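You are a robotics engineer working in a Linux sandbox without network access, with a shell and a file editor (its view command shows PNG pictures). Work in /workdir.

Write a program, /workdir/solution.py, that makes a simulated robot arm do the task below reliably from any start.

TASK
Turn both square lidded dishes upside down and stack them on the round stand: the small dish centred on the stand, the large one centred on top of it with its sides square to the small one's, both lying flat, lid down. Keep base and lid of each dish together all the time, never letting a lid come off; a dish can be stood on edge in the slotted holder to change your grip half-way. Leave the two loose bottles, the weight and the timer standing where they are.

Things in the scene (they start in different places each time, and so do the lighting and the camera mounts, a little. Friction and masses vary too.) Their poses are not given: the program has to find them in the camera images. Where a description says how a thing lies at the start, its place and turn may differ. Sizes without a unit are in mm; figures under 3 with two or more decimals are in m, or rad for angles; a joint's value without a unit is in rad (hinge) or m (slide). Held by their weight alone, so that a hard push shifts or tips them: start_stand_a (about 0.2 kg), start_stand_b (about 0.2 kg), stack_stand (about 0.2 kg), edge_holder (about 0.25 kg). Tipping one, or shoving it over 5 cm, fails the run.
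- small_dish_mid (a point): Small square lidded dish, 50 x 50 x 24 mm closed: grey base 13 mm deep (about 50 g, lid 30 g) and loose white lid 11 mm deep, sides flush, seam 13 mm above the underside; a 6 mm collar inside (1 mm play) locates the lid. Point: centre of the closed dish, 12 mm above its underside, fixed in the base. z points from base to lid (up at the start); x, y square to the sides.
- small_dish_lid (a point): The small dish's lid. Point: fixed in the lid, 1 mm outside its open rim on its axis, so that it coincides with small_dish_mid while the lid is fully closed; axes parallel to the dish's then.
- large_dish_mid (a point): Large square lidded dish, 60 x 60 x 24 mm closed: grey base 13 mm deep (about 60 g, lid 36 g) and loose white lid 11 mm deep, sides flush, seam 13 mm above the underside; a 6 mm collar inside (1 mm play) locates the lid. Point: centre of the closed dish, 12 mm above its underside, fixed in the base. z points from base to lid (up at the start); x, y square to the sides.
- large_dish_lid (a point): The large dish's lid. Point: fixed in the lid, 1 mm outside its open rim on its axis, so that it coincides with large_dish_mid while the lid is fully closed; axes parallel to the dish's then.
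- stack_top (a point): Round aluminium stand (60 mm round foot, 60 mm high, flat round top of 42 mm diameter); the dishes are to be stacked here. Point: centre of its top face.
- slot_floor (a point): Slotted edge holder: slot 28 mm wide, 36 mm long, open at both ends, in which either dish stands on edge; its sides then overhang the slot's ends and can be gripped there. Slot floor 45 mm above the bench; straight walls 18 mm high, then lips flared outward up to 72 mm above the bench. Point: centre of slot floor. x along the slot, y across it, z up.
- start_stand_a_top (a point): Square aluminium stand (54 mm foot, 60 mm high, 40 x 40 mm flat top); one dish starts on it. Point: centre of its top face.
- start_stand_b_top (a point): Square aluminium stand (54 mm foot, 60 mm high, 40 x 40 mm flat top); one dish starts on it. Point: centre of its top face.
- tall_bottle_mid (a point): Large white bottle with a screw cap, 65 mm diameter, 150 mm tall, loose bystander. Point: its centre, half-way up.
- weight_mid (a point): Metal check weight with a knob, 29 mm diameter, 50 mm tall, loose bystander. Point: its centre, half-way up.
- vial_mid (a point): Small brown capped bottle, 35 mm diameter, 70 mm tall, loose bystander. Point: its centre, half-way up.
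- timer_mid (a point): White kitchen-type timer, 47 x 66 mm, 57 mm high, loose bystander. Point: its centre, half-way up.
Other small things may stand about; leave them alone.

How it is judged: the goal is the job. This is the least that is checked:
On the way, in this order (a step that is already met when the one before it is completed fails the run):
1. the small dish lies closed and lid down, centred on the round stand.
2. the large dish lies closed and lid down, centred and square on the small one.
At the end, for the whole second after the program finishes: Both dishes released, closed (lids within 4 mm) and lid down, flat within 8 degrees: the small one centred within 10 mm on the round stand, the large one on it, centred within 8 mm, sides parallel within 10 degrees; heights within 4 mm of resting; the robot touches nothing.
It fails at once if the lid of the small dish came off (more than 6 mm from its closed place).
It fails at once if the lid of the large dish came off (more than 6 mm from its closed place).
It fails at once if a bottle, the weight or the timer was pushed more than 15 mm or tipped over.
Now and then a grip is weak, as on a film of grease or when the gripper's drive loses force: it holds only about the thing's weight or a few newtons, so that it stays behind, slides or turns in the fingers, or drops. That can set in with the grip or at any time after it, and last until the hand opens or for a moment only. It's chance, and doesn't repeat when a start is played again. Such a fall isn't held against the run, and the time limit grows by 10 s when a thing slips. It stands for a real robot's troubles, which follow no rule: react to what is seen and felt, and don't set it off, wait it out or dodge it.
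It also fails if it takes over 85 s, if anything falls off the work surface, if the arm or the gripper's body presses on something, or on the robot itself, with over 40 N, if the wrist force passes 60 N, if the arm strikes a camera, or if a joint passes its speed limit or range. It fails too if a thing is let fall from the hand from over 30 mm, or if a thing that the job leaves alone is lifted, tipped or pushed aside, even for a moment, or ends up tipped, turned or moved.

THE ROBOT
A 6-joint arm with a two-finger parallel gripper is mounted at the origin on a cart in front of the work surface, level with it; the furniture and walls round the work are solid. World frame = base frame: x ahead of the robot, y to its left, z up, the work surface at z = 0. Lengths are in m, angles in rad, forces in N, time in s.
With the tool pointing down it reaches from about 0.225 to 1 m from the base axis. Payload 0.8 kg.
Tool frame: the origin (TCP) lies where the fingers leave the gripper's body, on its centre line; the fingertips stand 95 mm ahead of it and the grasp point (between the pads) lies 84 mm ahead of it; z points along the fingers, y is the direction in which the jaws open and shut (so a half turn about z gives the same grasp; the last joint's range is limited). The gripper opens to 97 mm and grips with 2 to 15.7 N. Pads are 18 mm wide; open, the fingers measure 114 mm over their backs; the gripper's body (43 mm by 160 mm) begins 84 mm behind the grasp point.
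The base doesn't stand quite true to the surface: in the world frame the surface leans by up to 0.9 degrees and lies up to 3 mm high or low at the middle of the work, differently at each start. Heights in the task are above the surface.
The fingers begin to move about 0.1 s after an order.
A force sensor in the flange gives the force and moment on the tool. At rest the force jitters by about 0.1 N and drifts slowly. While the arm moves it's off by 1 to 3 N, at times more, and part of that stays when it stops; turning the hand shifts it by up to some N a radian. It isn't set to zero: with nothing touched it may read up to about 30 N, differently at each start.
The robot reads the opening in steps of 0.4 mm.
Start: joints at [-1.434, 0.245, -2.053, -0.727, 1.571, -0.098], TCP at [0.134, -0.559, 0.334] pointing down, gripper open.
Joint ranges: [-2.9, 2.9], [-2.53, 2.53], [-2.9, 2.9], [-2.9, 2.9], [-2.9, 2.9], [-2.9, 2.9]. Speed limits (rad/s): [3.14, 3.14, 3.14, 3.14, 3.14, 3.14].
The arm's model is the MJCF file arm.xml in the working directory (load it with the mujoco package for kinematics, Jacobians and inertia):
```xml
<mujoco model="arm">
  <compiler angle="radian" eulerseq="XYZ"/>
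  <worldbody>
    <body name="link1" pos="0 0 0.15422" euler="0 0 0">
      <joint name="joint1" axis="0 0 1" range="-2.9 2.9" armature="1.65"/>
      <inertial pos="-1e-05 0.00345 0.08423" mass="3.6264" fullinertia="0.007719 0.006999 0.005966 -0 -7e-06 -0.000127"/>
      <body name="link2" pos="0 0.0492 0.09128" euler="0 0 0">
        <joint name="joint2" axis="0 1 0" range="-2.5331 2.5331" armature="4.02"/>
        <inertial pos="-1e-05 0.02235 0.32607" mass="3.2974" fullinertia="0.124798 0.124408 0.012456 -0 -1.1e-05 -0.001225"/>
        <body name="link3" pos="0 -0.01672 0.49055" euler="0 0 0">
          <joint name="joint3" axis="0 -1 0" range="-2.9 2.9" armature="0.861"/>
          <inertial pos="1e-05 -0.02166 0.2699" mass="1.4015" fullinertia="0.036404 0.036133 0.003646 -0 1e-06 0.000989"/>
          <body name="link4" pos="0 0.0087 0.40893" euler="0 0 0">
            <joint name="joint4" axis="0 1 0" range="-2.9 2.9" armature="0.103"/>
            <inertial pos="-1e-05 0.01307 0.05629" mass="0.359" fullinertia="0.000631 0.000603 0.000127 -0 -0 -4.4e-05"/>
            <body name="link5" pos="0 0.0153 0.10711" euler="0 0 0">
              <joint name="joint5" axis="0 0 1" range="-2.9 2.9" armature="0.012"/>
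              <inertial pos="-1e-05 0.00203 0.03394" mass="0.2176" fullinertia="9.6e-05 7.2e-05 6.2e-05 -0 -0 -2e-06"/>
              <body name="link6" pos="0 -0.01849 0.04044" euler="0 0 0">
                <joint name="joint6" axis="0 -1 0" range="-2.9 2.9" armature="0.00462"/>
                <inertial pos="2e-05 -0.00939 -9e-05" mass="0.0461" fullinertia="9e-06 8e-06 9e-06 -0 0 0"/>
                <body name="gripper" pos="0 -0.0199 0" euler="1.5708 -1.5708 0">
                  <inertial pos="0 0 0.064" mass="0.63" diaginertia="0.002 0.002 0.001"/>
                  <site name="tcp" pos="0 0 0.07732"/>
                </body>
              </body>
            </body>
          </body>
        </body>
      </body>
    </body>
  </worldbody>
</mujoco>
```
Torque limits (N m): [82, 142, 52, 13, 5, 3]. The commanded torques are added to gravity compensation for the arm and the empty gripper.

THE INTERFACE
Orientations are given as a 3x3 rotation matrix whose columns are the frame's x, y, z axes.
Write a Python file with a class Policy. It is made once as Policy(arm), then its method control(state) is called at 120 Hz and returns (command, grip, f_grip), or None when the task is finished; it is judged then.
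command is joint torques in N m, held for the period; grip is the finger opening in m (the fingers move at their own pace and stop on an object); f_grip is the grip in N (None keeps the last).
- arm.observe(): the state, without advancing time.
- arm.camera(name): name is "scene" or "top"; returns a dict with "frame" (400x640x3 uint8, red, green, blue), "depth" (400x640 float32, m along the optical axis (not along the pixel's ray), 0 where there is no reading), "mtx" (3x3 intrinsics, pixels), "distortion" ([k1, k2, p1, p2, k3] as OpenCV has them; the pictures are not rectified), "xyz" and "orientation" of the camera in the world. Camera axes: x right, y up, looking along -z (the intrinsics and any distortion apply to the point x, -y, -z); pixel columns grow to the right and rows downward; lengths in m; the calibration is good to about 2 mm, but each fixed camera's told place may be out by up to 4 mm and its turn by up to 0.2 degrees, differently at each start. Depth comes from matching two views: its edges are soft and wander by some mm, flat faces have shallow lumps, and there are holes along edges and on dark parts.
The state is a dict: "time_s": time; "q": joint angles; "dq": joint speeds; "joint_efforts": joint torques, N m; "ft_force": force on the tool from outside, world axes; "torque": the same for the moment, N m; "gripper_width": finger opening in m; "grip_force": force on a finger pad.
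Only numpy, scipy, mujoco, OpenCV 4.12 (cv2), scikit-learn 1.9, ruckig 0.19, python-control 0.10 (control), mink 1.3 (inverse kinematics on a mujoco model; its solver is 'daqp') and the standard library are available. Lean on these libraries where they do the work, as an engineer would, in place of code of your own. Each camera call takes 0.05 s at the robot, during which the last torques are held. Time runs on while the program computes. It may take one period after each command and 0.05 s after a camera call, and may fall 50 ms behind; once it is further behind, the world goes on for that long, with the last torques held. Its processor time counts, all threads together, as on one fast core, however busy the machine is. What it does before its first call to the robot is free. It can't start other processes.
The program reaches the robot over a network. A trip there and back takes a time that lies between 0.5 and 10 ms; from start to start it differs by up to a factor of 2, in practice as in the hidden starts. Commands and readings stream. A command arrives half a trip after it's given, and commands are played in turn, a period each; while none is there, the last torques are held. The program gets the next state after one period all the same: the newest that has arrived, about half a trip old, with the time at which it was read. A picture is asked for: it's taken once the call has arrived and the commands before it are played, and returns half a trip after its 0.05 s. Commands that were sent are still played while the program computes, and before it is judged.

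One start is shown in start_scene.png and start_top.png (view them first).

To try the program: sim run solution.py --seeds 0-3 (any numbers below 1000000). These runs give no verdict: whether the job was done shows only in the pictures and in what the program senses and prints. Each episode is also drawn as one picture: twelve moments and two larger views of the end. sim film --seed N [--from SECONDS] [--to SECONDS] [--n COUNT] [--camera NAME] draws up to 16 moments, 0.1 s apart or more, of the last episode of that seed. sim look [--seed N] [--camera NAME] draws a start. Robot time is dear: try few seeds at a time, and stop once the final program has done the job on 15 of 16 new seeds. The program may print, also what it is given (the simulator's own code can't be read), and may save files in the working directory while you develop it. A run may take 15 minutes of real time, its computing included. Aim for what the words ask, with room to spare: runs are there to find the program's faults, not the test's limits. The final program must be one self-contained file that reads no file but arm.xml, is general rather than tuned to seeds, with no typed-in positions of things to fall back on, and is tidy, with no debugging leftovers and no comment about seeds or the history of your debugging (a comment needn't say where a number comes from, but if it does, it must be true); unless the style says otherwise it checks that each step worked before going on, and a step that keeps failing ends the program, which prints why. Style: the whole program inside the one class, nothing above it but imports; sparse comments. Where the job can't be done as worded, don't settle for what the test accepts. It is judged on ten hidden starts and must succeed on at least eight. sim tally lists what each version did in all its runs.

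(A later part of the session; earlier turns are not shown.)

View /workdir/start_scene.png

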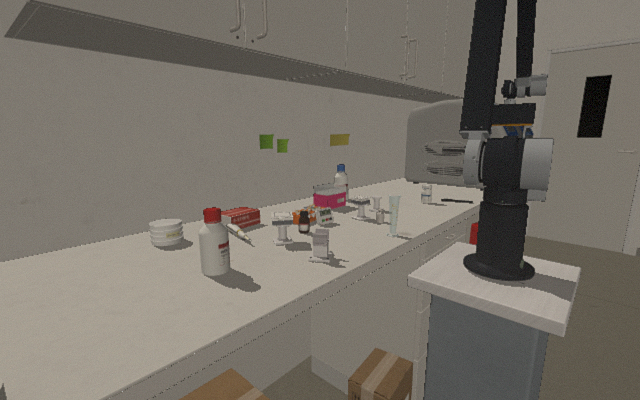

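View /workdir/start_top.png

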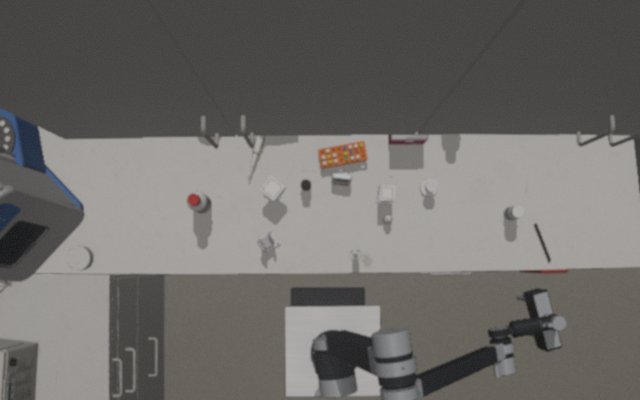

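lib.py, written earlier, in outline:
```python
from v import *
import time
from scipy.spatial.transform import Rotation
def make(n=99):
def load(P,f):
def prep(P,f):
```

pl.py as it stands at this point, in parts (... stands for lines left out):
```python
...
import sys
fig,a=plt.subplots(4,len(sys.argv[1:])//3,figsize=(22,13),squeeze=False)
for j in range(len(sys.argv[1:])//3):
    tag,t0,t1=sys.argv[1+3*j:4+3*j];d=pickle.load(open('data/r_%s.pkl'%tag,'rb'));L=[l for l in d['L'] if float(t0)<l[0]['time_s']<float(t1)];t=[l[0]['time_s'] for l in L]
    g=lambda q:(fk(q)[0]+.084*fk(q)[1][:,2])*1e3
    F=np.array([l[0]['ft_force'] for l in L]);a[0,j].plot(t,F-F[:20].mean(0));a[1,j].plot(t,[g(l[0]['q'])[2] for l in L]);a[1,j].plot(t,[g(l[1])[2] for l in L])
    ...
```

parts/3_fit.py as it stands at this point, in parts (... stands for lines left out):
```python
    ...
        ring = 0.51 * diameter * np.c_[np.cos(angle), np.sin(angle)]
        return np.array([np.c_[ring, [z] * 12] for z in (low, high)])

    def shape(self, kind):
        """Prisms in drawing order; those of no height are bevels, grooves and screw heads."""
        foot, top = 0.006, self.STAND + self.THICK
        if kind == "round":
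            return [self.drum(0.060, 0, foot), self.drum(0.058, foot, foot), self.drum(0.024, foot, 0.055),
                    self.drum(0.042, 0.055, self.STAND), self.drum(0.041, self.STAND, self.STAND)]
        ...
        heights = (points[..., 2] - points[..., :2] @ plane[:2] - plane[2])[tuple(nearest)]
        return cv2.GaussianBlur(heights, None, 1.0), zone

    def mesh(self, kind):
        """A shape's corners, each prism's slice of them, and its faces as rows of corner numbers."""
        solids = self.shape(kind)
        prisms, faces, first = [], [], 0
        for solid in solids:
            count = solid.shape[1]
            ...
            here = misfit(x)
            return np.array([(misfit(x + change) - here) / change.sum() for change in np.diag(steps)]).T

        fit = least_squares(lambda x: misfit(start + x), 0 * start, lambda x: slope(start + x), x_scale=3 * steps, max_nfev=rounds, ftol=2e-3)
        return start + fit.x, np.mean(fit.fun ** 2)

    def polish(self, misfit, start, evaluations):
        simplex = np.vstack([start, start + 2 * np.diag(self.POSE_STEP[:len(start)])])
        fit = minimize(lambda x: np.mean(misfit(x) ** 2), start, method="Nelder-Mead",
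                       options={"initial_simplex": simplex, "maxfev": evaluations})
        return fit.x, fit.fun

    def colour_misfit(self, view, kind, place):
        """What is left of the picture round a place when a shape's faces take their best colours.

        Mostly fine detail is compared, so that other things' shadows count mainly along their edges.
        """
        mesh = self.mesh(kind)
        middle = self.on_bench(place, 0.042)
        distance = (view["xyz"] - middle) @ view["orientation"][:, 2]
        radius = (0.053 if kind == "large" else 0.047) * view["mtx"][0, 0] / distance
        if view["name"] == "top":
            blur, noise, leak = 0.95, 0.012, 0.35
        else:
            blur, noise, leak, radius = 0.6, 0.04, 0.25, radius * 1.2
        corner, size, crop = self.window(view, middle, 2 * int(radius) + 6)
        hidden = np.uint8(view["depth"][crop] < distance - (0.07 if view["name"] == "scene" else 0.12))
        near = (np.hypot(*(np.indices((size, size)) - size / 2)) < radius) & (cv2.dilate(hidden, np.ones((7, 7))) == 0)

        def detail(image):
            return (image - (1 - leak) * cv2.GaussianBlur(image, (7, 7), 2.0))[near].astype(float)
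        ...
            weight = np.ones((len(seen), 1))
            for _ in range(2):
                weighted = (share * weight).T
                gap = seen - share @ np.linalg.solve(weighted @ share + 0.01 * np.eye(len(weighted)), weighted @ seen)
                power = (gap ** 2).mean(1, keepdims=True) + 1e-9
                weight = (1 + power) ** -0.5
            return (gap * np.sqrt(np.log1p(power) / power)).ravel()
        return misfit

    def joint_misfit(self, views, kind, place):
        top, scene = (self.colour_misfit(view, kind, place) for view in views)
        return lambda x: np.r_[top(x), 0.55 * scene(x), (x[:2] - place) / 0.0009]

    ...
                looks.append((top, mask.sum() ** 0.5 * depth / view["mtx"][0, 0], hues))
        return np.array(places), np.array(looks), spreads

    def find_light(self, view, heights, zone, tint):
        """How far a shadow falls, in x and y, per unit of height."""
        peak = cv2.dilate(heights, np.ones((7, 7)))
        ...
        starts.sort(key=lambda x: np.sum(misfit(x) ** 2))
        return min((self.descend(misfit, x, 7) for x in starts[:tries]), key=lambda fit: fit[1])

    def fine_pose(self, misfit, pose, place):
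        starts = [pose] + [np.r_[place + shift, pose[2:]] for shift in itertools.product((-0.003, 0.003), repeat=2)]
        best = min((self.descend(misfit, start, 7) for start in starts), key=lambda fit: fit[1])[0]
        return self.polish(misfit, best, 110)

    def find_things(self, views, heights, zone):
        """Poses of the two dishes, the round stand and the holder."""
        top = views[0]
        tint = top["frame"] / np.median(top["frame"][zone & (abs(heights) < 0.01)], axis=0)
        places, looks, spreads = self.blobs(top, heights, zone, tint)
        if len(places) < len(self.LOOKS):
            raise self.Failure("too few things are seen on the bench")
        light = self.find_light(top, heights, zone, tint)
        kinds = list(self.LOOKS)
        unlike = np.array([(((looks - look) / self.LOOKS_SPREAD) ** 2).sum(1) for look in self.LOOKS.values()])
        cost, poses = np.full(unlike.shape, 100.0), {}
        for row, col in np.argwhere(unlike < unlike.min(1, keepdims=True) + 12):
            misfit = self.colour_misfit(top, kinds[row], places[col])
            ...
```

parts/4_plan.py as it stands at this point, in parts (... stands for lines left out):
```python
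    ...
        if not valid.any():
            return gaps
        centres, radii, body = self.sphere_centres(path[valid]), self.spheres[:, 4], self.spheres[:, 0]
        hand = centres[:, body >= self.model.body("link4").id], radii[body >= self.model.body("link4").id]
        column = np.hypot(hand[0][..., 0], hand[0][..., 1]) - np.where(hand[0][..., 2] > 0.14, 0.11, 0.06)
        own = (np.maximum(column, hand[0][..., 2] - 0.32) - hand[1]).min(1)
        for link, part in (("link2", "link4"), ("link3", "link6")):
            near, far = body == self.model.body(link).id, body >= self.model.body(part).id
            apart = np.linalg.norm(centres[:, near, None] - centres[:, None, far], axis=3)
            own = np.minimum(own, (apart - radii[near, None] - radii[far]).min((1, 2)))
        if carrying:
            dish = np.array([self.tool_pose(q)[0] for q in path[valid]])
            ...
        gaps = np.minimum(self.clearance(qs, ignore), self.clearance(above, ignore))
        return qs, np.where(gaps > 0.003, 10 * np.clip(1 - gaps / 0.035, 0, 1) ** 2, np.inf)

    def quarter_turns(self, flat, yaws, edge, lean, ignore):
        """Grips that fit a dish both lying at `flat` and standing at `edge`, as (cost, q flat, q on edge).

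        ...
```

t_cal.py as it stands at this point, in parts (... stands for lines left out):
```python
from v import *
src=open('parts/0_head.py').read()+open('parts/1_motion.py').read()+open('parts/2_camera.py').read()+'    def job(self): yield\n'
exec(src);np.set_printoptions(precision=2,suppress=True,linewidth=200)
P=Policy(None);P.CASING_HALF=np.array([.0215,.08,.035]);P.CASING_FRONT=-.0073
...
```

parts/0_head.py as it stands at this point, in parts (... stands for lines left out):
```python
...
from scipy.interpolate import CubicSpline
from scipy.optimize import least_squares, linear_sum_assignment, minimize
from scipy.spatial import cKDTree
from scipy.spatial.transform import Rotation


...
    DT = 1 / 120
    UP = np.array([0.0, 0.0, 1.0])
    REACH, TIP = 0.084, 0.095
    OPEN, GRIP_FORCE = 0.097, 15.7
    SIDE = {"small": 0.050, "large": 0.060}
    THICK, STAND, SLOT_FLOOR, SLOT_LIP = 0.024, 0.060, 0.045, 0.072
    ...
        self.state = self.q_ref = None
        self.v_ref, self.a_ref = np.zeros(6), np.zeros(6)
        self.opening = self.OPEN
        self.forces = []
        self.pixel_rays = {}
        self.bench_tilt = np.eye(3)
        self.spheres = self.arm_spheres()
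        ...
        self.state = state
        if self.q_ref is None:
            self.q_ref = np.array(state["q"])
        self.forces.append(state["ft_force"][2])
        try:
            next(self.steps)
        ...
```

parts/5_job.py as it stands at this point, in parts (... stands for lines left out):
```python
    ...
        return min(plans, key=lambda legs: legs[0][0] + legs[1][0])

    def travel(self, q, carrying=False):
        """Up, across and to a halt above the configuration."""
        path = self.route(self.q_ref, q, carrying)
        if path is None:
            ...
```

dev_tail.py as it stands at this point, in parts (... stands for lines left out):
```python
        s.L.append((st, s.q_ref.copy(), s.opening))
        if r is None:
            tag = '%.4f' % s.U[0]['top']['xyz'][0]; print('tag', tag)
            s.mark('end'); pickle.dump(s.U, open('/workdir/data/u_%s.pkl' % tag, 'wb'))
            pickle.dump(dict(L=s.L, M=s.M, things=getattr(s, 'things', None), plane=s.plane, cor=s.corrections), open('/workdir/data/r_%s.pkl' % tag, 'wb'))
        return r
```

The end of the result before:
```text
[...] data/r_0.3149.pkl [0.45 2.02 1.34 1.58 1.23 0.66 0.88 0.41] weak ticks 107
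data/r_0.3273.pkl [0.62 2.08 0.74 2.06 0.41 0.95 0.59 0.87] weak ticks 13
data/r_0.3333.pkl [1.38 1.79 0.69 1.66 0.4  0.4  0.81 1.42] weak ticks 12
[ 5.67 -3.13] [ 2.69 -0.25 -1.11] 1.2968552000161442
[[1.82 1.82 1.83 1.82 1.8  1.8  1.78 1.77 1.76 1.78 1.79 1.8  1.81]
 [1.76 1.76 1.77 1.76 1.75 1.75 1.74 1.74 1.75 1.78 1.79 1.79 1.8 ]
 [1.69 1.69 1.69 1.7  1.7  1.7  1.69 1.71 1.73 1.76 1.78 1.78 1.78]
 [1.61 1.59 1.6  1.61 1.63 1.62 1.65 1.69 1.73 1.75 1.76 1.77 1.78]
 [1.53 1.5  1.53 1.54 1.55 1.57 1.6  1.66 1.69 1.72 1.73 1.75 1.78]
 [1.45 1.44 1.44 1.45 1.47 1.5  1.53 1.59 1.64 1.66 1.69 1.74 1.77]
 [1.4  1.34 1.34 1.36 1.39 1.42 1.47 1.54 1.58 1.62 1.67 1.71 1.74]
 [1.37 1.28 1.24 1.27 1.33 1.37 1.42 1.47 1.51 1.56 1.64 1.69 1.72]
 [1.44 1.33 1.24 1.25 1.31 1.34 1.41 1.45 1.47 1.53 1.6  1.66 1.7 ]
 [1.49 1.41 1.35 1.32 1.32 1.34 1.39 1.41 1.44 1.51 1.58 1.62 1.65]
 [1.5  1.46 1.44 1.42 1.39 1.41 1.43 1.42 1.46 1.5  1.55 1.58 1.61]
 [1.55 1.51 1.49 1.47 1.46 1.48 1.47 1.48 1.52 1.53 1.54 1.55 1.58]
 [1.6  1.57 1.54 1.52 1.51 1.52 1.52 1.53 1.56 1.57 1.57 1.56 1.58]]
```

```bash
cd /workdir; cat > t18.py <<'E'
from lib import *
import itertools
from multiprocessing import Pool
TH=pickle.load(open('data/things0.pkl','rb'));PS=pickle.load(open('data/pseudo.pkl','rb'))
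def new(self,misfit,pose,place):
    def scan(centre,axes,step,count):
        starts=np.tile(centre,((2*count+1)**2,1));starts[:,axes]+=step*np.array(list(itertools.product(range(-count,count+1),repeat=2)))
        return sorted(starts,key=lambda x:np.sum(misfit(x)**2))
    starts=[pose]+scan(np.r_[place,pose[2:]],[0,1],.003,3)[:2]
    pose=min((self.descend(misfit,x,7) for x in starts),key=lambda f:f[1])[0]
    pose=scan(scan(pose,[3,4],.12,2)[0],[0,1],.0015,2)[0]
    return self.polish(misfit,self.descend(misfit,pose,7)[0],110)
def work(i):
    P=make();V,pl,l,P.plane,P.bench_tilt=PS[i];o=[]
    for k in pl:
        x=P.rough_pose(P.colour_misfit(V['top'],k,pl[k]),k,pl[k],l)[0];x=np.r_[x,0] if k in P.SIDE else x;m=P.joint_misfit((V['top'],V['scene']),k,pl[k])
        if k=='holder' and np.cos(x[2])**2<.4:x[2]+=np.pi/2;x[3:]=l
        t0=time.time();a=P.fine_pose(m,x,pl[k]);t1=time.time();b=new(P,m,x,pl[k]);o.append((np.log(b[1]/a[1]),np.linalg.norm(a[0][:2]-b[0][:2])*1e3,t1-t0,time.time()-t1))
    return o
R=np.array(Pool(4).map(work,range(len(PS))));print(R.mean(0))
for i,k in np.argwhere(R[...,1]>1.5):print(i,k,R[i,k])
E
OMP_NUM_THREADS=1 python t18.py
```

```text
[[-0.03  0.39  0.58  0.56]
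 [-0.02  0.29  0.61  0.58]
 [-0.02  0.63  0.5   0.53]
 [-0.02  0.38  0.57  0.61]]
5 3 [-0.09  5.37  0.61  0.63]
10 0 [-0.11  1.6   0.66  0.76]
11 1 [-0.    1.51  0.71  0.78]
25 1 [-0.1   1.94  0.52  0.53]
28 2 [-0.34  1.7   0.45  0.56]
36 2 [-0.13  3.12  0.55  0.67]
37 2 [-0.19  7.44  0.46  0.49]
```

```bash
cd /workdir; cat > t19.py <<'E'
from lib import *
fig,a=plt.subplots(6,4,figsize=(22,18))
for r,tag in enumerate(('0.2870','0.2993','0.3118','0.3273','0.3333','0.3149')):
    d=pickle.load(open('data/r_%s.pkl'%tag,'rb'));L=d['L'];t=np.array([l[0]['time_s'] for l in L])
    for j,st in enumerate([m[1] for m in d['M'] if m[0]=='close'][:4]):
        i=np.searchsorted(t,st['time_s']);S=[l[0] for l in L[i-60:i+200]];p,R=fk(st['q']);lever=R[:,2]*.161;ax=np.cross(lever,[0,0,1])
        w=np.array([s['torque']@ax/(ax@ax) for s in S]);f=np.array([s['ft_force'][2] for s in S]);z=np.array([fk(s['q'])[0][2]-p[2] for s in S])
        a[r,j].plot(f-f[60:80].mean(),lw=.6);a[r,j].plot(w-w[60:80].mean());a[r,j].plot(z*30);a[r,j].set_ylim(-3,3);a[r,j].grid()
plt.tight_layout();plt.savefig('a.png',dpi=80)
E
python t19.py
```

View /workdir/a.png

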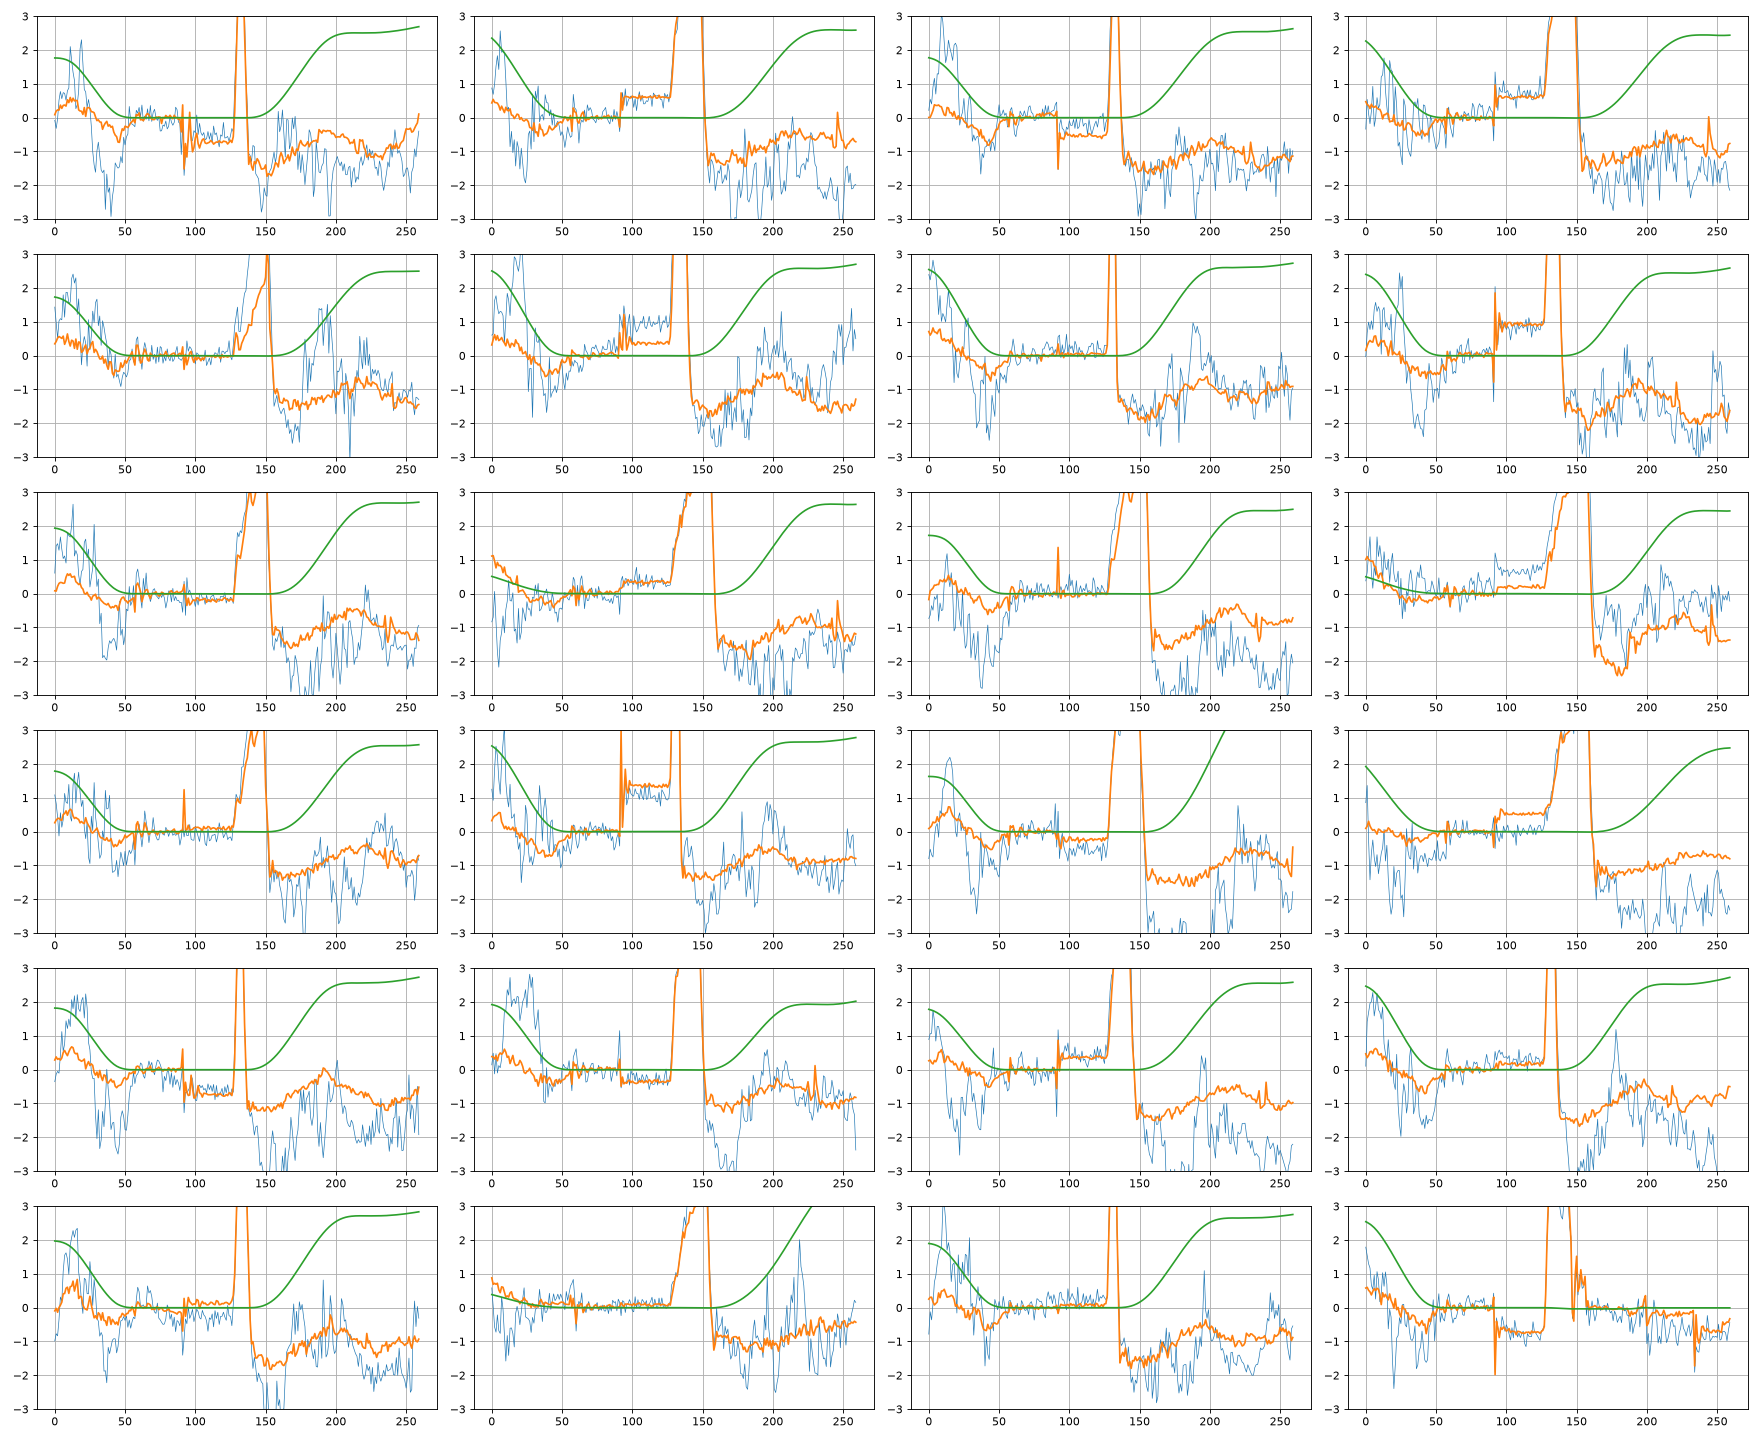

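```bash
cd /workdir; python - <<'E'
s=open('parts/3_fit.py').read()
a=s.index("    def fine_pose");b=s.index("    def find_things")
s=s[:a]+'''    def fine_pose(self, misfit, pose, place):
        def scan(centre, axes, step, count):
            starts = np.tile(centre, ((2 * count + 1) ** 2, 1))
            starts[:, axes] += step * np.array(list(itertools.product(range(-count, count + 1), repeat=2)))
            return sorted(starts, key=lambda x: np.sum(misfit(x) ** 2))

        starts = [pose] + scan(np.r_[place, pose[2:]], [0, 1], 0.003, 3)[:2]
        pose = min((self.descend(misfit, start, 7) for start in starts), key=lambda fit: fit[1])[0]
        pose = scan(scan(pose, [3, 4], 0.12, 2)[0], [0, 1], 0.0015, 2)[0]
        pose = self.descend(misfit, pose, 7)[0]
        simplex = np.vstack([pose, pose + 2 * np.diag(self.POSE_STEP[:len(pose)])])
        fit = minimize(lambda x: np.mean(misfit(x) ** 2), pose, method="Nelder-Mead",
                       options={"initial_simplex": simplex, "maxfev": 110})
        return fit.x, fit.fun

'''+s[b:]
a=s.index("    def polish");b=s.index("    def colour_misfit");s=s[:a]+s[b:]
s=s.replace('''        fit = least_squares(lambda x: misfit(start + x), 0 * start, lambda x: slope(start + x), x_scale=3 * steps, max_nfev=rounds, ftol=2e-3)
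''','''        fit = least_squares(lambda x: misfit(start + x), 0 * start, lambda x: slope(start + x),
                            x_scale=3 * steps, max_nfev=rounds, ftol=2e-3)
''')
s=s.replace('''    def shape(self, kind):
        """Prisms in drawing order; those of no height are bevels, grooves and screw heads."""
        foot, top = 0.006, self.STAND + self.THICK
''','''    def shape(self, kind, lying_on=None):
        """Prisms in drawing order; those of no height are bevels, grooves and screw heads.

        A dish comes with its start stand, unless the height that it lies on is given.
        """
        foot, top = 0.006, self.STAND + self.THICK
        if lying_on is not None:
            levels = lying_on + np.array([0, 0.5, 1]) * self.THICK
            return [self.block(self.SIDE[kind], self.SIDE[kind], *levels[i:i + 2]) for i in (0, 1)]
''')
s=s.replace("def mesh(self, kind):","def mesh(self, kind, lying_on):").replace("solids = self.shape(kind)\n        prisms","solids = self.shape(kind, lying_on)\n        prisms")
s=s.replace("def colour_misfit(self, view, kind, place):","def colour_misfit(self, view, kind, place, lying_on=None):").replace("self.mesh(kind)\n        middle = self.on_bench(place, 0.042)","self.mesh(kind, lying_on)\n        middle = self.on_bench(place, 0.042 if lying_on is None else lying_on + self.THICK / 2)")
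s=s.replace('''    def joint_misfit(self, views, kind, place):
        top, scene = (self.colour_misfit(view, kind, place) for view in views)''','''    def joint_misfit(self, views, kind, place, lying_on=None):
        top, scene = (self.colour_misfit(view, kind, place, lying_on) for view in views)''')
s=s.replace('''        hidden = np.uint8(view["depth"][crop] < distance - (0.07 if view["name"] == "scene" else 0.12))
        near = (np.hypot(*(np.indices((size, size)) - size / 2)) < radius) & (cv2.dilate(hidden, np.ones((7, 7))) == 0)
''','''        hidden = cv2.dilate(np.uint8(view["depth"][crop] < distance - in_front), np.ones((7, 7))) > 0
        near = (np.hypot(*(np.indices((size, size)) - size / 2)) < radius) & ~hidden
''').replace("blur, noise, leak = 0.95, 0.012, 0.35","blur, noise, leak, in_front = 0.95, 0.012, 0.35, 0.12").replace("blur, noise, leak, radius = 0.6, 0.04, 0.25, radius * 1.2","blur, noise, leak, in_front, radius = 0.6, 0.04, 0.25, 0.07, radius * 1.2")
s=s.replace('''                gap = seen - share @ np.linalg.solve(weighted @ share + 0.01 * np.eye(len(weighted)), weighted @ seen)
''','''                colours = np.linalg.solve(weighted @ share + 0.01 * np.eye(len(weighted)), weighted @ seen)
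                gap = seen - share @ colours
''')
a=s.index("    def blobs");b=s.index("    def find_light")
s=s[:a]+'''    def blob(self, view, heights, row, col):
        """The place, height and width of the raised patch round a pixel, and its pixels."""
        window = np.zeros(heights.shape, bool)
        window[max(row - 22, 0):row + 23, max(col - 22, 0):col + 23] = True
        labels = ndimage.label(window & (heights > 0.6 * heights[row, col]))[0]
        mask = labels == labels[row, col]
        top = np.percentile(heights[mask], 90)
        ray = self.pixel_rays[view["name"]][mask].mean(0) @ view["orientation"].T
        depth = (top - view["xyz"][2]) / ray[2]
        return (view["xyz"] + ray * depth)[:2], top, mask.sum() ** 0.5 * depth / view["mtx"][0, 0], mask

    def pale_blobs(self, view, heights, zone, tint):
        """Pale things on the bench, as their places, their blobs' looks and the blobs' spread in x and y."""
        peaks = zone & (heights == cv2.dilate(heights, np.ones((15, 15)))) & (heights > 0.025) & (heights < 0.11)
        rays, places, looks, spreads = self.rays(view), [], [], []
        for row, col in np.argwhere(peaks):
            place, top, width, mask = self.blob(view, heights, row, col)
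            pale = np.median(tint[mask]) > 0.5 and np.ptp(tint[mask], axis=1).mean() < 0.25
            if pale and mask.sum() > 20 and all(np.linalg.norm(place - other) > 0.025 for other in places):
                patch = tint[self.window(view, self.on_bench(place, 0.05), 18)[2]]
                places.append(place)
                looks.append((top, width, min(np.ptp(patch[..., 0] - patch[..., 1]), 0.2)))
                spreads.append(np.cov(rays[mask][:, :2].T))
        return np.array(places), np.array(looks), spreads

'''+s[b:]
s=s.replace("self.blobs(top","self.pale_blobs(top")
open('parts/3_fit.py','w').write(s)

s=open('parts/4_plan.py').read()
a=s.index("    def quarter_turns")
s=s[:a]+'''    def best_transfer(self, source, target, turns):
        """The cheapest of some grips, each a tool orientation at either end, as (cost, q there, q here).

        `source` and `target` are the dish's centre and the name of what it rests on.
        """
        grips = [(cost, first * jaws, last * jaws) for cost, first, last in turns for jaws in ([1, 1, 1], [-1, -1, 1])]
        costs, firsts, lasts = zip(*grips)
        q_from, from_costs = self.pose_costs(source[0], firsts, [source[1]])
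        q_to, to_costs = self.pose_costs(target[0], lasts, [target[1]])
        costs = (np.array(costs) + from_costs + to_costs
                 + 0.5 * abs(q_to - q_from).max(1) + 0.3 * abs(q_from - self.q_ref).max(1))
        for best in np.argsort(costs)[:np.isfinite(costs).sum()]:
            if self.route(q_from[best], q_to[best], True) is not None:
                return costs[best], q_from[best], q_to[best]
        return np.inf, None, None

    def quarter_turns(self, yaw, count, lean):
        """Grips that fit a dish both lying and on edge, as (cost, orientation lying, orientation on edge).

        Lying, the hand comes from one of `count` directions. On edge it leans towards `lean`,
        on the side of the face that is uppermost when the dish lies.
        """
        return [(4 * (tilt - np.pi / 4) ** 2, self.tool_frame(self.heading(yaw + 2 * np.pi * i / count), tilt),
                 self.tool_frame(lean, np.pi / 2 - tilt) * [-1, -1, 1])
                for tilt in np.radians([25, 35, 45, 55, 65]) for i in range(count)]

'''
s=s.replace("as (cost, q there, q here)","as (cost, q from, q to)")
s=s.replace('''        hand = centres[:, body >= self.model.body("link4").id], radii[body >= self.model.body("link4").id]
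        column = np.hypot(hand[0][..., 0], hand[0][..., 1]) - np.where(hand[0][..., 2] > 0.14, 0.11, 0.06)
        own = (np.maximum(column, hand[0][..., 2] - 0.32) - hand[1]).min(1)
''','''        x, y, z = np.moveaxis(centres, 2, 0)
        off_base = np.maximum(np.hypot(x, y) - np.where(z > 0.14, 0.11, 0.06), z - 0.32) - radii
        own = off_base[:, body >= self.model.body("link4").id].min(1)
''')
s=s.replace('''            apart = np.linalg.norm(centres[:, near, None] - centres[:, None, far], axis=3)
''','''            apart = np.array([cdist(spheres[near], spheres[far]) for spheres in centres])
''')
open('parts/4_plan.py','w').write(s)
s=open('parts/0_head.py').read()
s=s.replace("from scipy.spatial.transform","from scipy.spatial.distance import cdist\nfrom scipy.spatial.transform")
s=s.replace("self.forces = []","self.wrenches = []").replace('self.forces.append(state["ft_force"][2])','self.wrenches.append(np.r_[state["ft_force"], state["torque"]])')
s=s.replace("    THICK,",'    WEIGHT = {"small": 0.78, "large": 0.94}\n    THICK,')
open('parts/0_head.py','w').write(s)
E
cat > parts/5_job.py <<'E'
    # Looking

    def survey(self):
        """Pictures of the bench, then of the hand in three places to correct the cameras."""
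        q_seen = self.state["q"]
        views = {"top": self.snapshot("top", 16), "scene": self.snapshot("scene", 6)}
        yield
        sightings = {name: [] for name in views}
        for bearing, turn in ((-0.62, 0.75), (0, 0.75), (0.62, -0.75)):
            rot = self.tool_frame(-self.heading(bearing + turn), 0.95)
            qs = self.inverse([0.55 * self.heading(bearing) + 0.23 * self.UP] * 2, [rot, rot * [-1, -1, 1]])
            yield from self.follow(self.swing_path(self.q_ref, min(qs, key=lambda q: abs(q[5]))))
            yield from self.wait(0.08)
            for name in views:
                sightings[name].append((self.snapshot(name, 1), self.state["q"]))
            yield
        self.understand(views, sightings, q_seen)
        yield

    def understand(self, views, sightings, q_seen):
        self.corrections = {name: self.calibrate(sightings[name]) for name in views}
        top, scene = (self.shifted(views[name], self.corrections[name]) for name in ("top", "scene"))
        points = self.cloud(scene)
        self.plane = self.fit_plane(points, (points[..., 0] > 0.3) & (np.linalg.norm(points[..., :2], axis=2) < 0.8))
        self.bench_tilt = Rotation.from_rotvec([self.plane[1], -self.plane[0], 0]).as_matrix()
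        heights, zone = self.height_map(top)
        self.things = self.find_things((top, scene), heights, zone)
        for name, radius in (("small", 0.036), ("large", 0.043)):
            self.set_post(name, radius, self.STAND + self.THICK)
        self.set_post("round", 0.03, self.STAND)
        self.set_post("holder", 0.03, self.SLOT_LIP)
        self.map_obstacles(top, heights, scene, q_seen)

    def set_post(self, name, radius, height):
        """The things of the job are kept clear of as upright cylinders."""
        self.posts[name] = (self.things[name][:2], radius, self.on_bench(self.things[name], height)[2])

    def step_back(self):
        """Draws the hand in towards the base, out of the cameras' way."""
        x, y, _ = self.tool_pose()[0]
        bearing = np.arctan2(y, x)
        rots = [self.tool_frame(self.heading(bearing + turn), 0) for turn in (0, np.pi)]
        qs = self.inverse([0.28 * self.heading(bearing) + 0.22 * self.UP] * 2, rots)
        yield from self.travel(min(qs, key=lambda q: abs(q[5] - self.q_ref[5]) + 10 * (abs(q[5]) > 2.7)))
        yield from self.wait(0.05)

    def find_dish(self, kind):
        """Looks which support the dish is on, and how it lies there: (support, pose)."""
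        yield from self.step_back()
        views = [self.shifted(self.snapshot(name, count), self.corrections[name])
                 for name, count in (("top", 6), ("scene", 2))]
        heights = self.height_map(views[0])[0]
        for name, bare in (("round", self.stack_height), (kind, self.STAND), ("holder", self.SLOT_FLOOR + 0.012)):
            corner, size, crop = self.window(views[0], self.on_bench(self.things[name], bare + self.THICK), 7)
            if heights[crop].max() < bare + 0.013:
                continue
            if name == "holder":
                return name, None
            row, col = np.unravel_index(heights[crop].argmax(), (size, size)) + corner[::-1]
            place = self.blob(views[0], heights, row, col)[0]
            misfit = self.joint_misfit(views, kind, place, bare if name == "round" else None)
            pose = self.rough_pose(misfit, kind, place, self.things[name][3:5])[0]
            return name, self.fine_pose(misfit, pose, place)[0]
        raise self.Failure(f"the {kind} dish has dropped and is on none of the supports")

    # Handling

    def travel(self, q, carrying=False):
        """Up, across and to a halt above the configuration."""
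        path = self.route(self.q_ref, q, carrying)
        if path is None:
            raise self.Failure("there is no clear way to the next place")
        limits = {"speed": 0.45, "accel": 1.2} if carrying else {}
        yield from self.go_straight(self.tool_pose(path[0])[0], **limits)
        yield from self.follow(path, **limits)

    def reach(self, q):
        """Brings the empty hand to a grip; where it is already round the dish it just swings over."""
        pos, rot = self.tool_pose(q)
        here, rot_now = self.tool_pose()
        if np.linalg.norm(pos - here) < 0.02 and rot[:, 1] @ rot_now[:, 1] > 0.99:
            path = self.swing_path(self.q_ref, q)
            if self.clearance(path, ["holder"]).min() > 0.01:
                yield from self.follow(path)
                return
        yield from self.travel(q)
        yield from self.go_straight(pos)

    def feel_down(self, level, speed, force, moment=np.inf):
        """Sinks towards a level until something pushes back; returns that wrench, or None."""
        start = len(self.wrenches)

        def push():
            now = len(self.wrenches)
            before = self.wrenches[max(start - 8, now - 45):max(start, now - 15)]
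            return np.mean(self.wrenches[-2:], 0) - np.mean(before, 0)

        pos, down = self.tool_pose(self.q_ref)[0], -self.bench_tilt[:, 2]
        touched = yield from self.go_straight(pos + max(pos[2] - level, 0) * down, speed=speed, accel=0.4,
                                              until=lambda: push()[2] > force or np.hypot(*push()[3:5]) > moment)
        return push() if touched else None

    def touch_lid(self, kind):
        """Corrects the bench's height by feeling the top of a dish with the fingertips."""
        pos = self.on_bench(self.things[kind], self.STAND + self.THICK + self.TIP - self.REACH)
        rots = [self.tool_frame(self.heading(yaw), 0) for yaw in np.arange(12) * np.pi / 6]
        qs, costs = self.pose_costs(pos, rots, [kind])
        if not np.isfinite(costs).any():
            raise self.Failure(f"the {kind} dish is out of reach")
        self.opening = 0.015
        yield from self.travel(qs[np.nanargmin(costs + abs(qs[:, 5] - self.q_ref[5]))])
        yield from self.go_straight(pos + 0.008 * self.UP)
        yield from self.wait(0.1)
        if (yield from self.feel_down(pos[2] - 0.008, 0.02, 3.0)) is None:
            raise self.Failure(f"the lid of the {kind} dish is not where it was seen")
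        self.note("lid", 1e3 * (self.tool_pose()[0] - pos)[2])
        self.plane[2] += (self.tool_pose()[0] - pos)[2]
        yield from self.go_straight(pos + 0.03 * self.UP)

    def holding(self, kind):
        return abs(self.state["gripper_width"] - self.SIDE[kind]) < 0.003

    def grip_is_firm(self, kind):
        return self.holding(kind) and self.state["grip_force"] > 0.8 * self.GRIP_FORCE

    def release(self, kind):
        self.opening = self.SIDE[kind] + self.JAW_ROOM
        yield from self.wait(0.35)

    def pick_up(self, kind):
        """Grips the dish and checks, within the depth of its collar, that all of it comes along."""
        pos, rot = self.tool_pose(self.q_ref)
        lever = np.cross(rot[:, 2] * (self.REACH + self.model.site_pos[0, 2]), -self.UP)
        for _ in range(6):
            self.opening = self.SIDE[kind] - 0.012
            yield from self.wait(0.18)
            empty = np.mean(self.wrenches[-15:], 0)
            yield from self.wait(0.2)
            if not self.holding(kind):
                self.note("not holding", self.state["gripper_width"])
                break
            # After the small step down, a dish that slides in the fingers no longer hangs on them.
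            for lift in (0.004, 0.0025):
                yield from self.go_straight(pos + lift * self.UP, speed=0.05, accel=0.5)
            yield from self.wait(0.12)
            weight = (np.mean(self.wrenches[-10:], 0) - empty)[3:] @ lever / (lever @ lever)
            self.note("weigh", weight / self.WEIGHT[kind], self.state["grip_force"])
            if self.grip_is_firm(kind) and weight > 0.35 * self.WEIGHT[kind]:
                return True
            print(f"the grip on the {kind} dish is weak; gripping again")
            yield from self.go_straight(pos, speed=0.05, accel=0.5)
            yield from self.release(kind)
        yield from self.release(kind)
        return False

    def lower(self, pos):
        """Lowers the dish until it meets something: (height left above `pos`, wrench of an early contact)."""
        yield from self.go_straight(pos + 0.042 * self.bench_tilt[:, 2], speed=0.3, accel=1.2)
        yield from self.wait(0.08)
        early = yield from self.feel_down(pos[2] + 0.004, 0.06, 3.5, 0.45)
        if early is not None:
            yield from self.go_straight(self.tool_pose()[0] + 0.003 * self.UP)
        yield from self.wait(0.08)
        hit = yield from self.feel_down(pos[2] - 0.005, 0.015, 3.0, 0.2)
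        self.note("down", 1e3 * (self.tool_pose()[0] - pos)[2], early, hit)
        return (self.tool_pose()[0] - pos)[2], early

    def enter_slot(self, kind, pos):
        """Lowers the dish into the holder, giving way to the lips; returns whether it got in."""
        across = self.heading(self.things["holder"][2] + np.pi / 2)
        shift = 0.0
        for blind_shift in (0.006, -0.006, 0.011, -0.011):
            gap, push = yield from self.lower(pos + shift * across)
            if gap < 0.015 or not self.holding(kind):
                self.things["holder"][:2] += shift * across[:2]
                return self.holding(kind)
            print(f"the {kind} dish met the holder's lip; trying beside it")
            sideways = 0 if push is None else push[:3] @ across
            shift = shift + 0.0035 * np.sign(sideways) if abs(sideways) > 1.0 else blind_shift
            yield from self.go_straight(self.tool_pose()[0] + 0.02 * self.UP, speed=0.2, accel=1.2)
        return False

    def transfer(self, kind, plan, into_slot=False):
        """Carries the dish from one support to another; returns whether it was set down there."""
        _, q_from, q_to = plan
        if q_from is None:
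            raise self.Failure(f"there is no room for the hand to move the {kind} dish")
        source, target = self.tool_pose(q_from)[0], self.tool_pose(q_to)[0]
        self.opening = self.SIDE[kind] + self.JAW_ROOM
        yield from self.wait(0.3 * (self.state["gripper_width"] < self.SIDE[kind]))
        yield from self.reach(q_from)
        if not (yield from self.pick_up(kind)):
            return False
        self.mark("picked")
        yield from self.travel(q_to, carrying=True)
        self.mark("hover")
        arrived = self.holding(kind)
        if arrived and into_slot:
            arrived = yield from self.enter_slot(kind, target)
            if not arrived and self.holding(kind):
                yield from self.travel(q_from, carrying=True)
                yield from self.lower(source)
        elif arrived:
            yield from self.lower(target)
            arrived = self.holding(kind)
        yield from self.release(kind)
        return arrived

    # The job

    def in_holder(self, kind):
        return self.on_bench(self.things["holder"], self.SLOT_FLOOR + self.SIDE[kind] / 2), "holder"

    def on_stack(self, pose, lift=0.0):
        return self.on_bench(pose, self.stack_height + self.THICK / 2 + lift), "round"

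    def plan_to_holder(self, kind, lid_side):
        start = self.on_bench(self.things[kind], self.STAND + self.THICK / 2), kind
        return self.best_transfer(start, self.in_holder(kind), self.quarter_turns(self.things[kind][2], 4, lid_side))

    def plan_to_stack(self, kind, lid_side):
        turns = self.quarter_turns(self.stack_pose[2], 12 if kind == "small" else 4, -lid_side)
        return self.best_transfer(self.in_holder(kind), self.on_stack(self.stack_pose),
                                  [(cost, edge, flat) for cost, flat, edge in turns])

    def plan_to_centre(self, pose, twist):
        # Gripped a little high, the fingertips stay above whatever the dish overhangs.
        turns = [(4 * (tilt - np.pi / 4) ** 2, *(self.tool_frame(self.heading(side + turn), tilt) for turn in (0, -twist)))
                 for tilt in np.radians([30, 45, 60]) for side in pose[2] + np.arange(4) * np.pi / 2]
        return self.best_transfer(self.on_stack(pose, 0.002), self.on_stack(self.stack_pose, 0.002), turns)

    def turn_over(self, kind):
        """Moves the dish on from wherever it is, until it is seen to lie centred on the stack."""
        support, pose, lid_side = kind, self.things[kind], None
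        yield from self.touch_lid(kind)
        for _ in range(6):
            if support == kind:
                self.things[kind] = pose
                across = self.heading(self.things["holder"][2] + np.pi / 2)
                plans = [(side, self.plan_to_holder(kind, side)) for side in (across, -across)]
                lid_side, plan = min(plans, key=lambda entry: entry[1][0] + self.plan_to_stack(kind, entry[0])[0])
                yield
                if (yield from self.transfer(kind, plan, into_slot=True)):
                    support = "holder"
            elif support == "round":
                twist = (pose[2] - self.stack_pose[2] + np.pi / 4) % (np.pi / 2) - np.pi / 4 if kind == "large" else 0
                self.note("stack", 1e3 * (pose[:2] - self.stack_pose[:2]), np.degrees(twist))
                if np.linalg.norm(pose[:2] - self.stack_pose[:2]) < 0.004 and abs(twist) < np.radians(5):
                    self.stack_pose = pose
                    self.stack_height += self.THICK
                    return
                print(f"the {kind} dish lies off centre or askew; setting it right")
                yield from self.transfer(kind, self.plan_to_centre(pose, twist))
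            if support == "holder":
                self.set_post("holder", 0.035, self.SLOT_FLOOR + self.SIDE[kind])
                plan = self.plan_to_stack(kind, lid_side)
                yield
                self.set_post("round", 0.043, self.stack_height + self.THICK)
                yield from self.transfer(kind, plan)
            support, pose = yield from self.find_dish(kind)
            yield
        raise self.Failure(f"the {kind} dish could not be stacked in six tries")

    def note(self, *a):
        pass

    def mark(self, what):
        pass

    def job(self):
        yield from self.survey()
        self.stack_pose, self.stack_height = self.things["round"], self.STAND
        for kind in self.SIDE:
            yield from self.turn_over(kind)
            self.set_post("holder", 0.03, self.SLOT_LIP)
            self.set_post(kind, 0.03, self.STAND)
        print(f"both dishes are stacked after {self.state['time_s']:.1f} s")
E
sed -i 's/OPEN, GRIP_FORCE = 0.097, 15.7/OPEN, JAW_ROOM, GRIP_FORCE = 0.097, 0.018, 15.7/; s/        self.pixel_rays = {}/        self.pixel_rays, self.posts = {}, {}/' parts/0_head.py
cat > dev_tail.py <<'E'

import pickle, os
_Base = Policy
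class Policy(_Base):
    def __init__(s, arm):
        super().__init__(arm); s.L = []; s.M = []; s.U = None; s.n = 0; s.f0 = None
        s.fault = eval(open('/workdir/fault.txt').read()) if os.path.exists('/workdir/fault.txt') else None
    def understand(s, *a):
        s.U = a; return super().understand(*a)
    def note(s, *a):
        print('%.1f' % s.state['time_s'], *[x if isinstance(x, (str, type(None))) else np.round(x, 2) for x in a])
    def snapshot(s, name, count):
        v = super().snapshot(name, count)
        if s.U: s.M.append(dict(v, frame=v['frame'].astype('f2'), depth=v['depth'].astype('f4'), readings=None, t=s.state['time_s']))
        return v
    def mark(s, what):
        if what == 'picked':
            s.n += 1
            if s.fault and s.n in s.fault: s.f0 = (s.state['time_s'] + s.fault[s.n][0], s.fault[s.n][1], s.state['gripper_width'])
    def control(s, st):
        r = super().control(st)
        s.L.append((st, s.q_ref.copy(), s.opening))
        if r is None:
            tag = '%.4f' % s.U[0]['top']['xyz'][0]; print('tag', tag)
            s.snapshot('top', 1); s.snapshot('scene', 1); pickle.dump(s.U, open('/workdir/data/u_%s.pkl' % tag, 'wb'))
            pickle.dump(dict(L=s.L, M=s.M, things=getattr(s, 'things', None), plane=s.plane, cor=s.corrections), open('/workdir/data/r_%s.pkl' % tag, 'wb'))
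        elif s.f0 and 0 <= st['time_s'] - s.f0[0] < s.f0[1]:
            return r[0], s.f0[2] + 0.002, r[2]
        return r
E
cat parts/*.py dev_tail.py > dev.py; python -m pyflakes dev.py 2>/dev/null; sim run dev.py --seeds 23-26 | grep -v drawn
```

```text
seed 23: ran (32.96 s, 4.16 s of it while the program computed)
  peaks (forces smoothed over 0.04 s; joint_speed as a share of its limit): {'wrist_N': 2.9, 'joint_speed': 0.54}
  printed:
    11.9 lid 0.27
    15.7 weigh 1.37 15.69
    20.5 down 1.36 None [-1.   -0.5   4.1   0.21  0.01  0.06]
    23.6 weigh 1.27 15.7
    28.5 down 1.83 None [-1.02 -1.05  2.81  0.19 -0.1   0.03]
    stopped at 31.1 s: the small dish has dropped and is on none of the supports
    tag 0.3034
seed 24: ran (53.23 s, 4.69 s of it while the program computed)
  peaks (forces smoothed over 0.04 s; joint_speed as a share of its limit): {'wrist_N': 2.91, 'joint_speed': 0.54}
  printed:
    11.5 lid 0.31
    15.3 weigh 0.98 15.7
    19.9 down 0.75 None [-1.17 -0.44  3.05  0.33  0.    0.07]
    22.9 weigh 1.49 15.7
    27.2 down -0.55 None [-1.07 -0.17  1.67  0.29 -0.02  0.06]
    30.5 stack [ 0.66 -0.57] 0.0
    32.8 lid 1.43
    36.5 weigh 1.02 15.7
    41.0 down -1.7 None [ 0.35  1.43  2.21 -0.24  0.27 -0.06]
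    44.0 weigh 1.21 15.7
    48.7 down -2.35 None [-0.53  0.12  1.18  0.09  0.2   0.  ]
    51.7 stack [-0.79  0.43] 0.46
    both dishes are stacked after 51.7 s
    tag 0.3118
seed 25: ran (53.08 s, 4.97 s of it while the program computed)
  peaks (forces smoothed over 0.04 s; joint_speed as a share of its limit): {'wrist_N': 4.22, 'joint_speed': 0.54}
  printed:
    11.9 lid -0.12
    15.5 weigh 1.0 15.69
    19.9 down -1.73 None [-0.64  1.07  1.34 -0.21  0.13 -0.08]
    22.7 weigh 1.29 15.7
    26.9 down 0.38 None [-0.   -0.19  1.99 -0.01 -0.24 -0.02]
    30.4 stack [-0.6  -0.35] 0.0
    32.4 lid 0.35
    36.4 weigh 1.27 15.7
    40.8 down 1.36 None [-1.4  -0.24  2.98  0.32  0.13  0.08]
    43.6 weigh 0.74 15.7
    48.2 down -0.08 None [-0.4  -0.4   3.3  -0.01 -0.18 -0.03]
    51.6 stack [-0.12 -0.61] -0.78
    both dishes are stacked after 51.6 s
    tag 0.3333
seed 26: ran (55.41 s, 4.8 s of it while the program computed)
  peaks (forces smoothed over 0.04 s; joint_speed as a share of its limit): {'wrist_N': 4.42, 'joint_speed': 0.54}
  printed:
    11.4 lid 1.08
    15.1 weigh 1.31 15.7
    19.4 down -0.4 None [-1.51  0.58  3.02 -0.46  0.15 -0.13]
    22.8 weigh 0.85 15.7
    28.1 down -1.42 None [ 0.01 -0.94  3.22 -0.27  0.02 -0.  ]
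    31.4 stack [0.66 0.47] 0.0
    33.5 lid -0.28
    37.5 weigh 1.51 15.7
    42.5 down 0.24 None [-0.1  -0.09  1.7   0.22  0.02  0.01]
    45.8 weigh 1.34 15.7
    50.9 down -0.99 None [ 0.53 -0.5   2.21  0.1  -0.19  0.05]
    53.9 stack [0.12 0.48] 0.94
    both dishes are stacked after 53.9 s
    tag 0.3149
4 run
```

View /workdir/pics/film_35_23.png

```bash
cd /workdir; ls -t pics | head -5; cat > fd.py <<'E'
from lib import *
import sys
P=make();tag=sys.argv[1];V=prep(P,'data/u_%s.pkl'%tag);d=pickle.load(open('data/r_%s.pkl'%tag,'rb'));M=[dict(m,frame=m['frame'].astype('f4')) for m in d['M']];print(d['things'])
fig,a=plt.subplots(3,len(M)//2+1,figsize=(5*(len(M)//2+1),15),squeeze=False);p=P.on_bench(P.things[sys.argv[2] if sys.argv[2:] else 'round'],.07)
for j,(t,s) in enumerate([(V['top'],V['scene'])]+[(P.shifted(t,d['cor']['top']),P.shifted(s,d['cor']['scene'])) for t,s in zip(M[::2],M[1::2])]):
    for k,(v,im) in enumerate(((t,t['frame']/255),(t,P.height_map(t)[0]),(s,s['frame']/255))):
        u=P.project(v,p);a[k,j].imshow(im,vmin=0,vmax=.11,cmap='turbo');a[k,j].plot(*u,'r+');a[k,j].set_xlim(u[0]-45,u[0]+45);a[k,j].set_ylim(u[1]+45,u[1]-45)
plt.tight_layout();plt.savefig('a.png',dpi=70)
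E
python fd.py 0.3034
```

View /workdir/a.png

```text
The path /workdir/pics/film_35_23.png does not exist. Please provide a valid path.
```

```text
film_66_26.png
film_66_25.png
film_66_24.png
film_66_23.png
film_62_29.png
{'small': array([ 0.49, -0.32,  0.5 , -0.32, -1.17,  0.13]), 'large': array([ 0.57, -0.1 ,  0.5 , -0.37, -1.33, -0.05]), 'round': array([ 0.42,  0.39,  0.06,  0.17, -1.01]), 'holder': array([ 0.51,  0.08,  2.68, -0.24, -1.36])}
```

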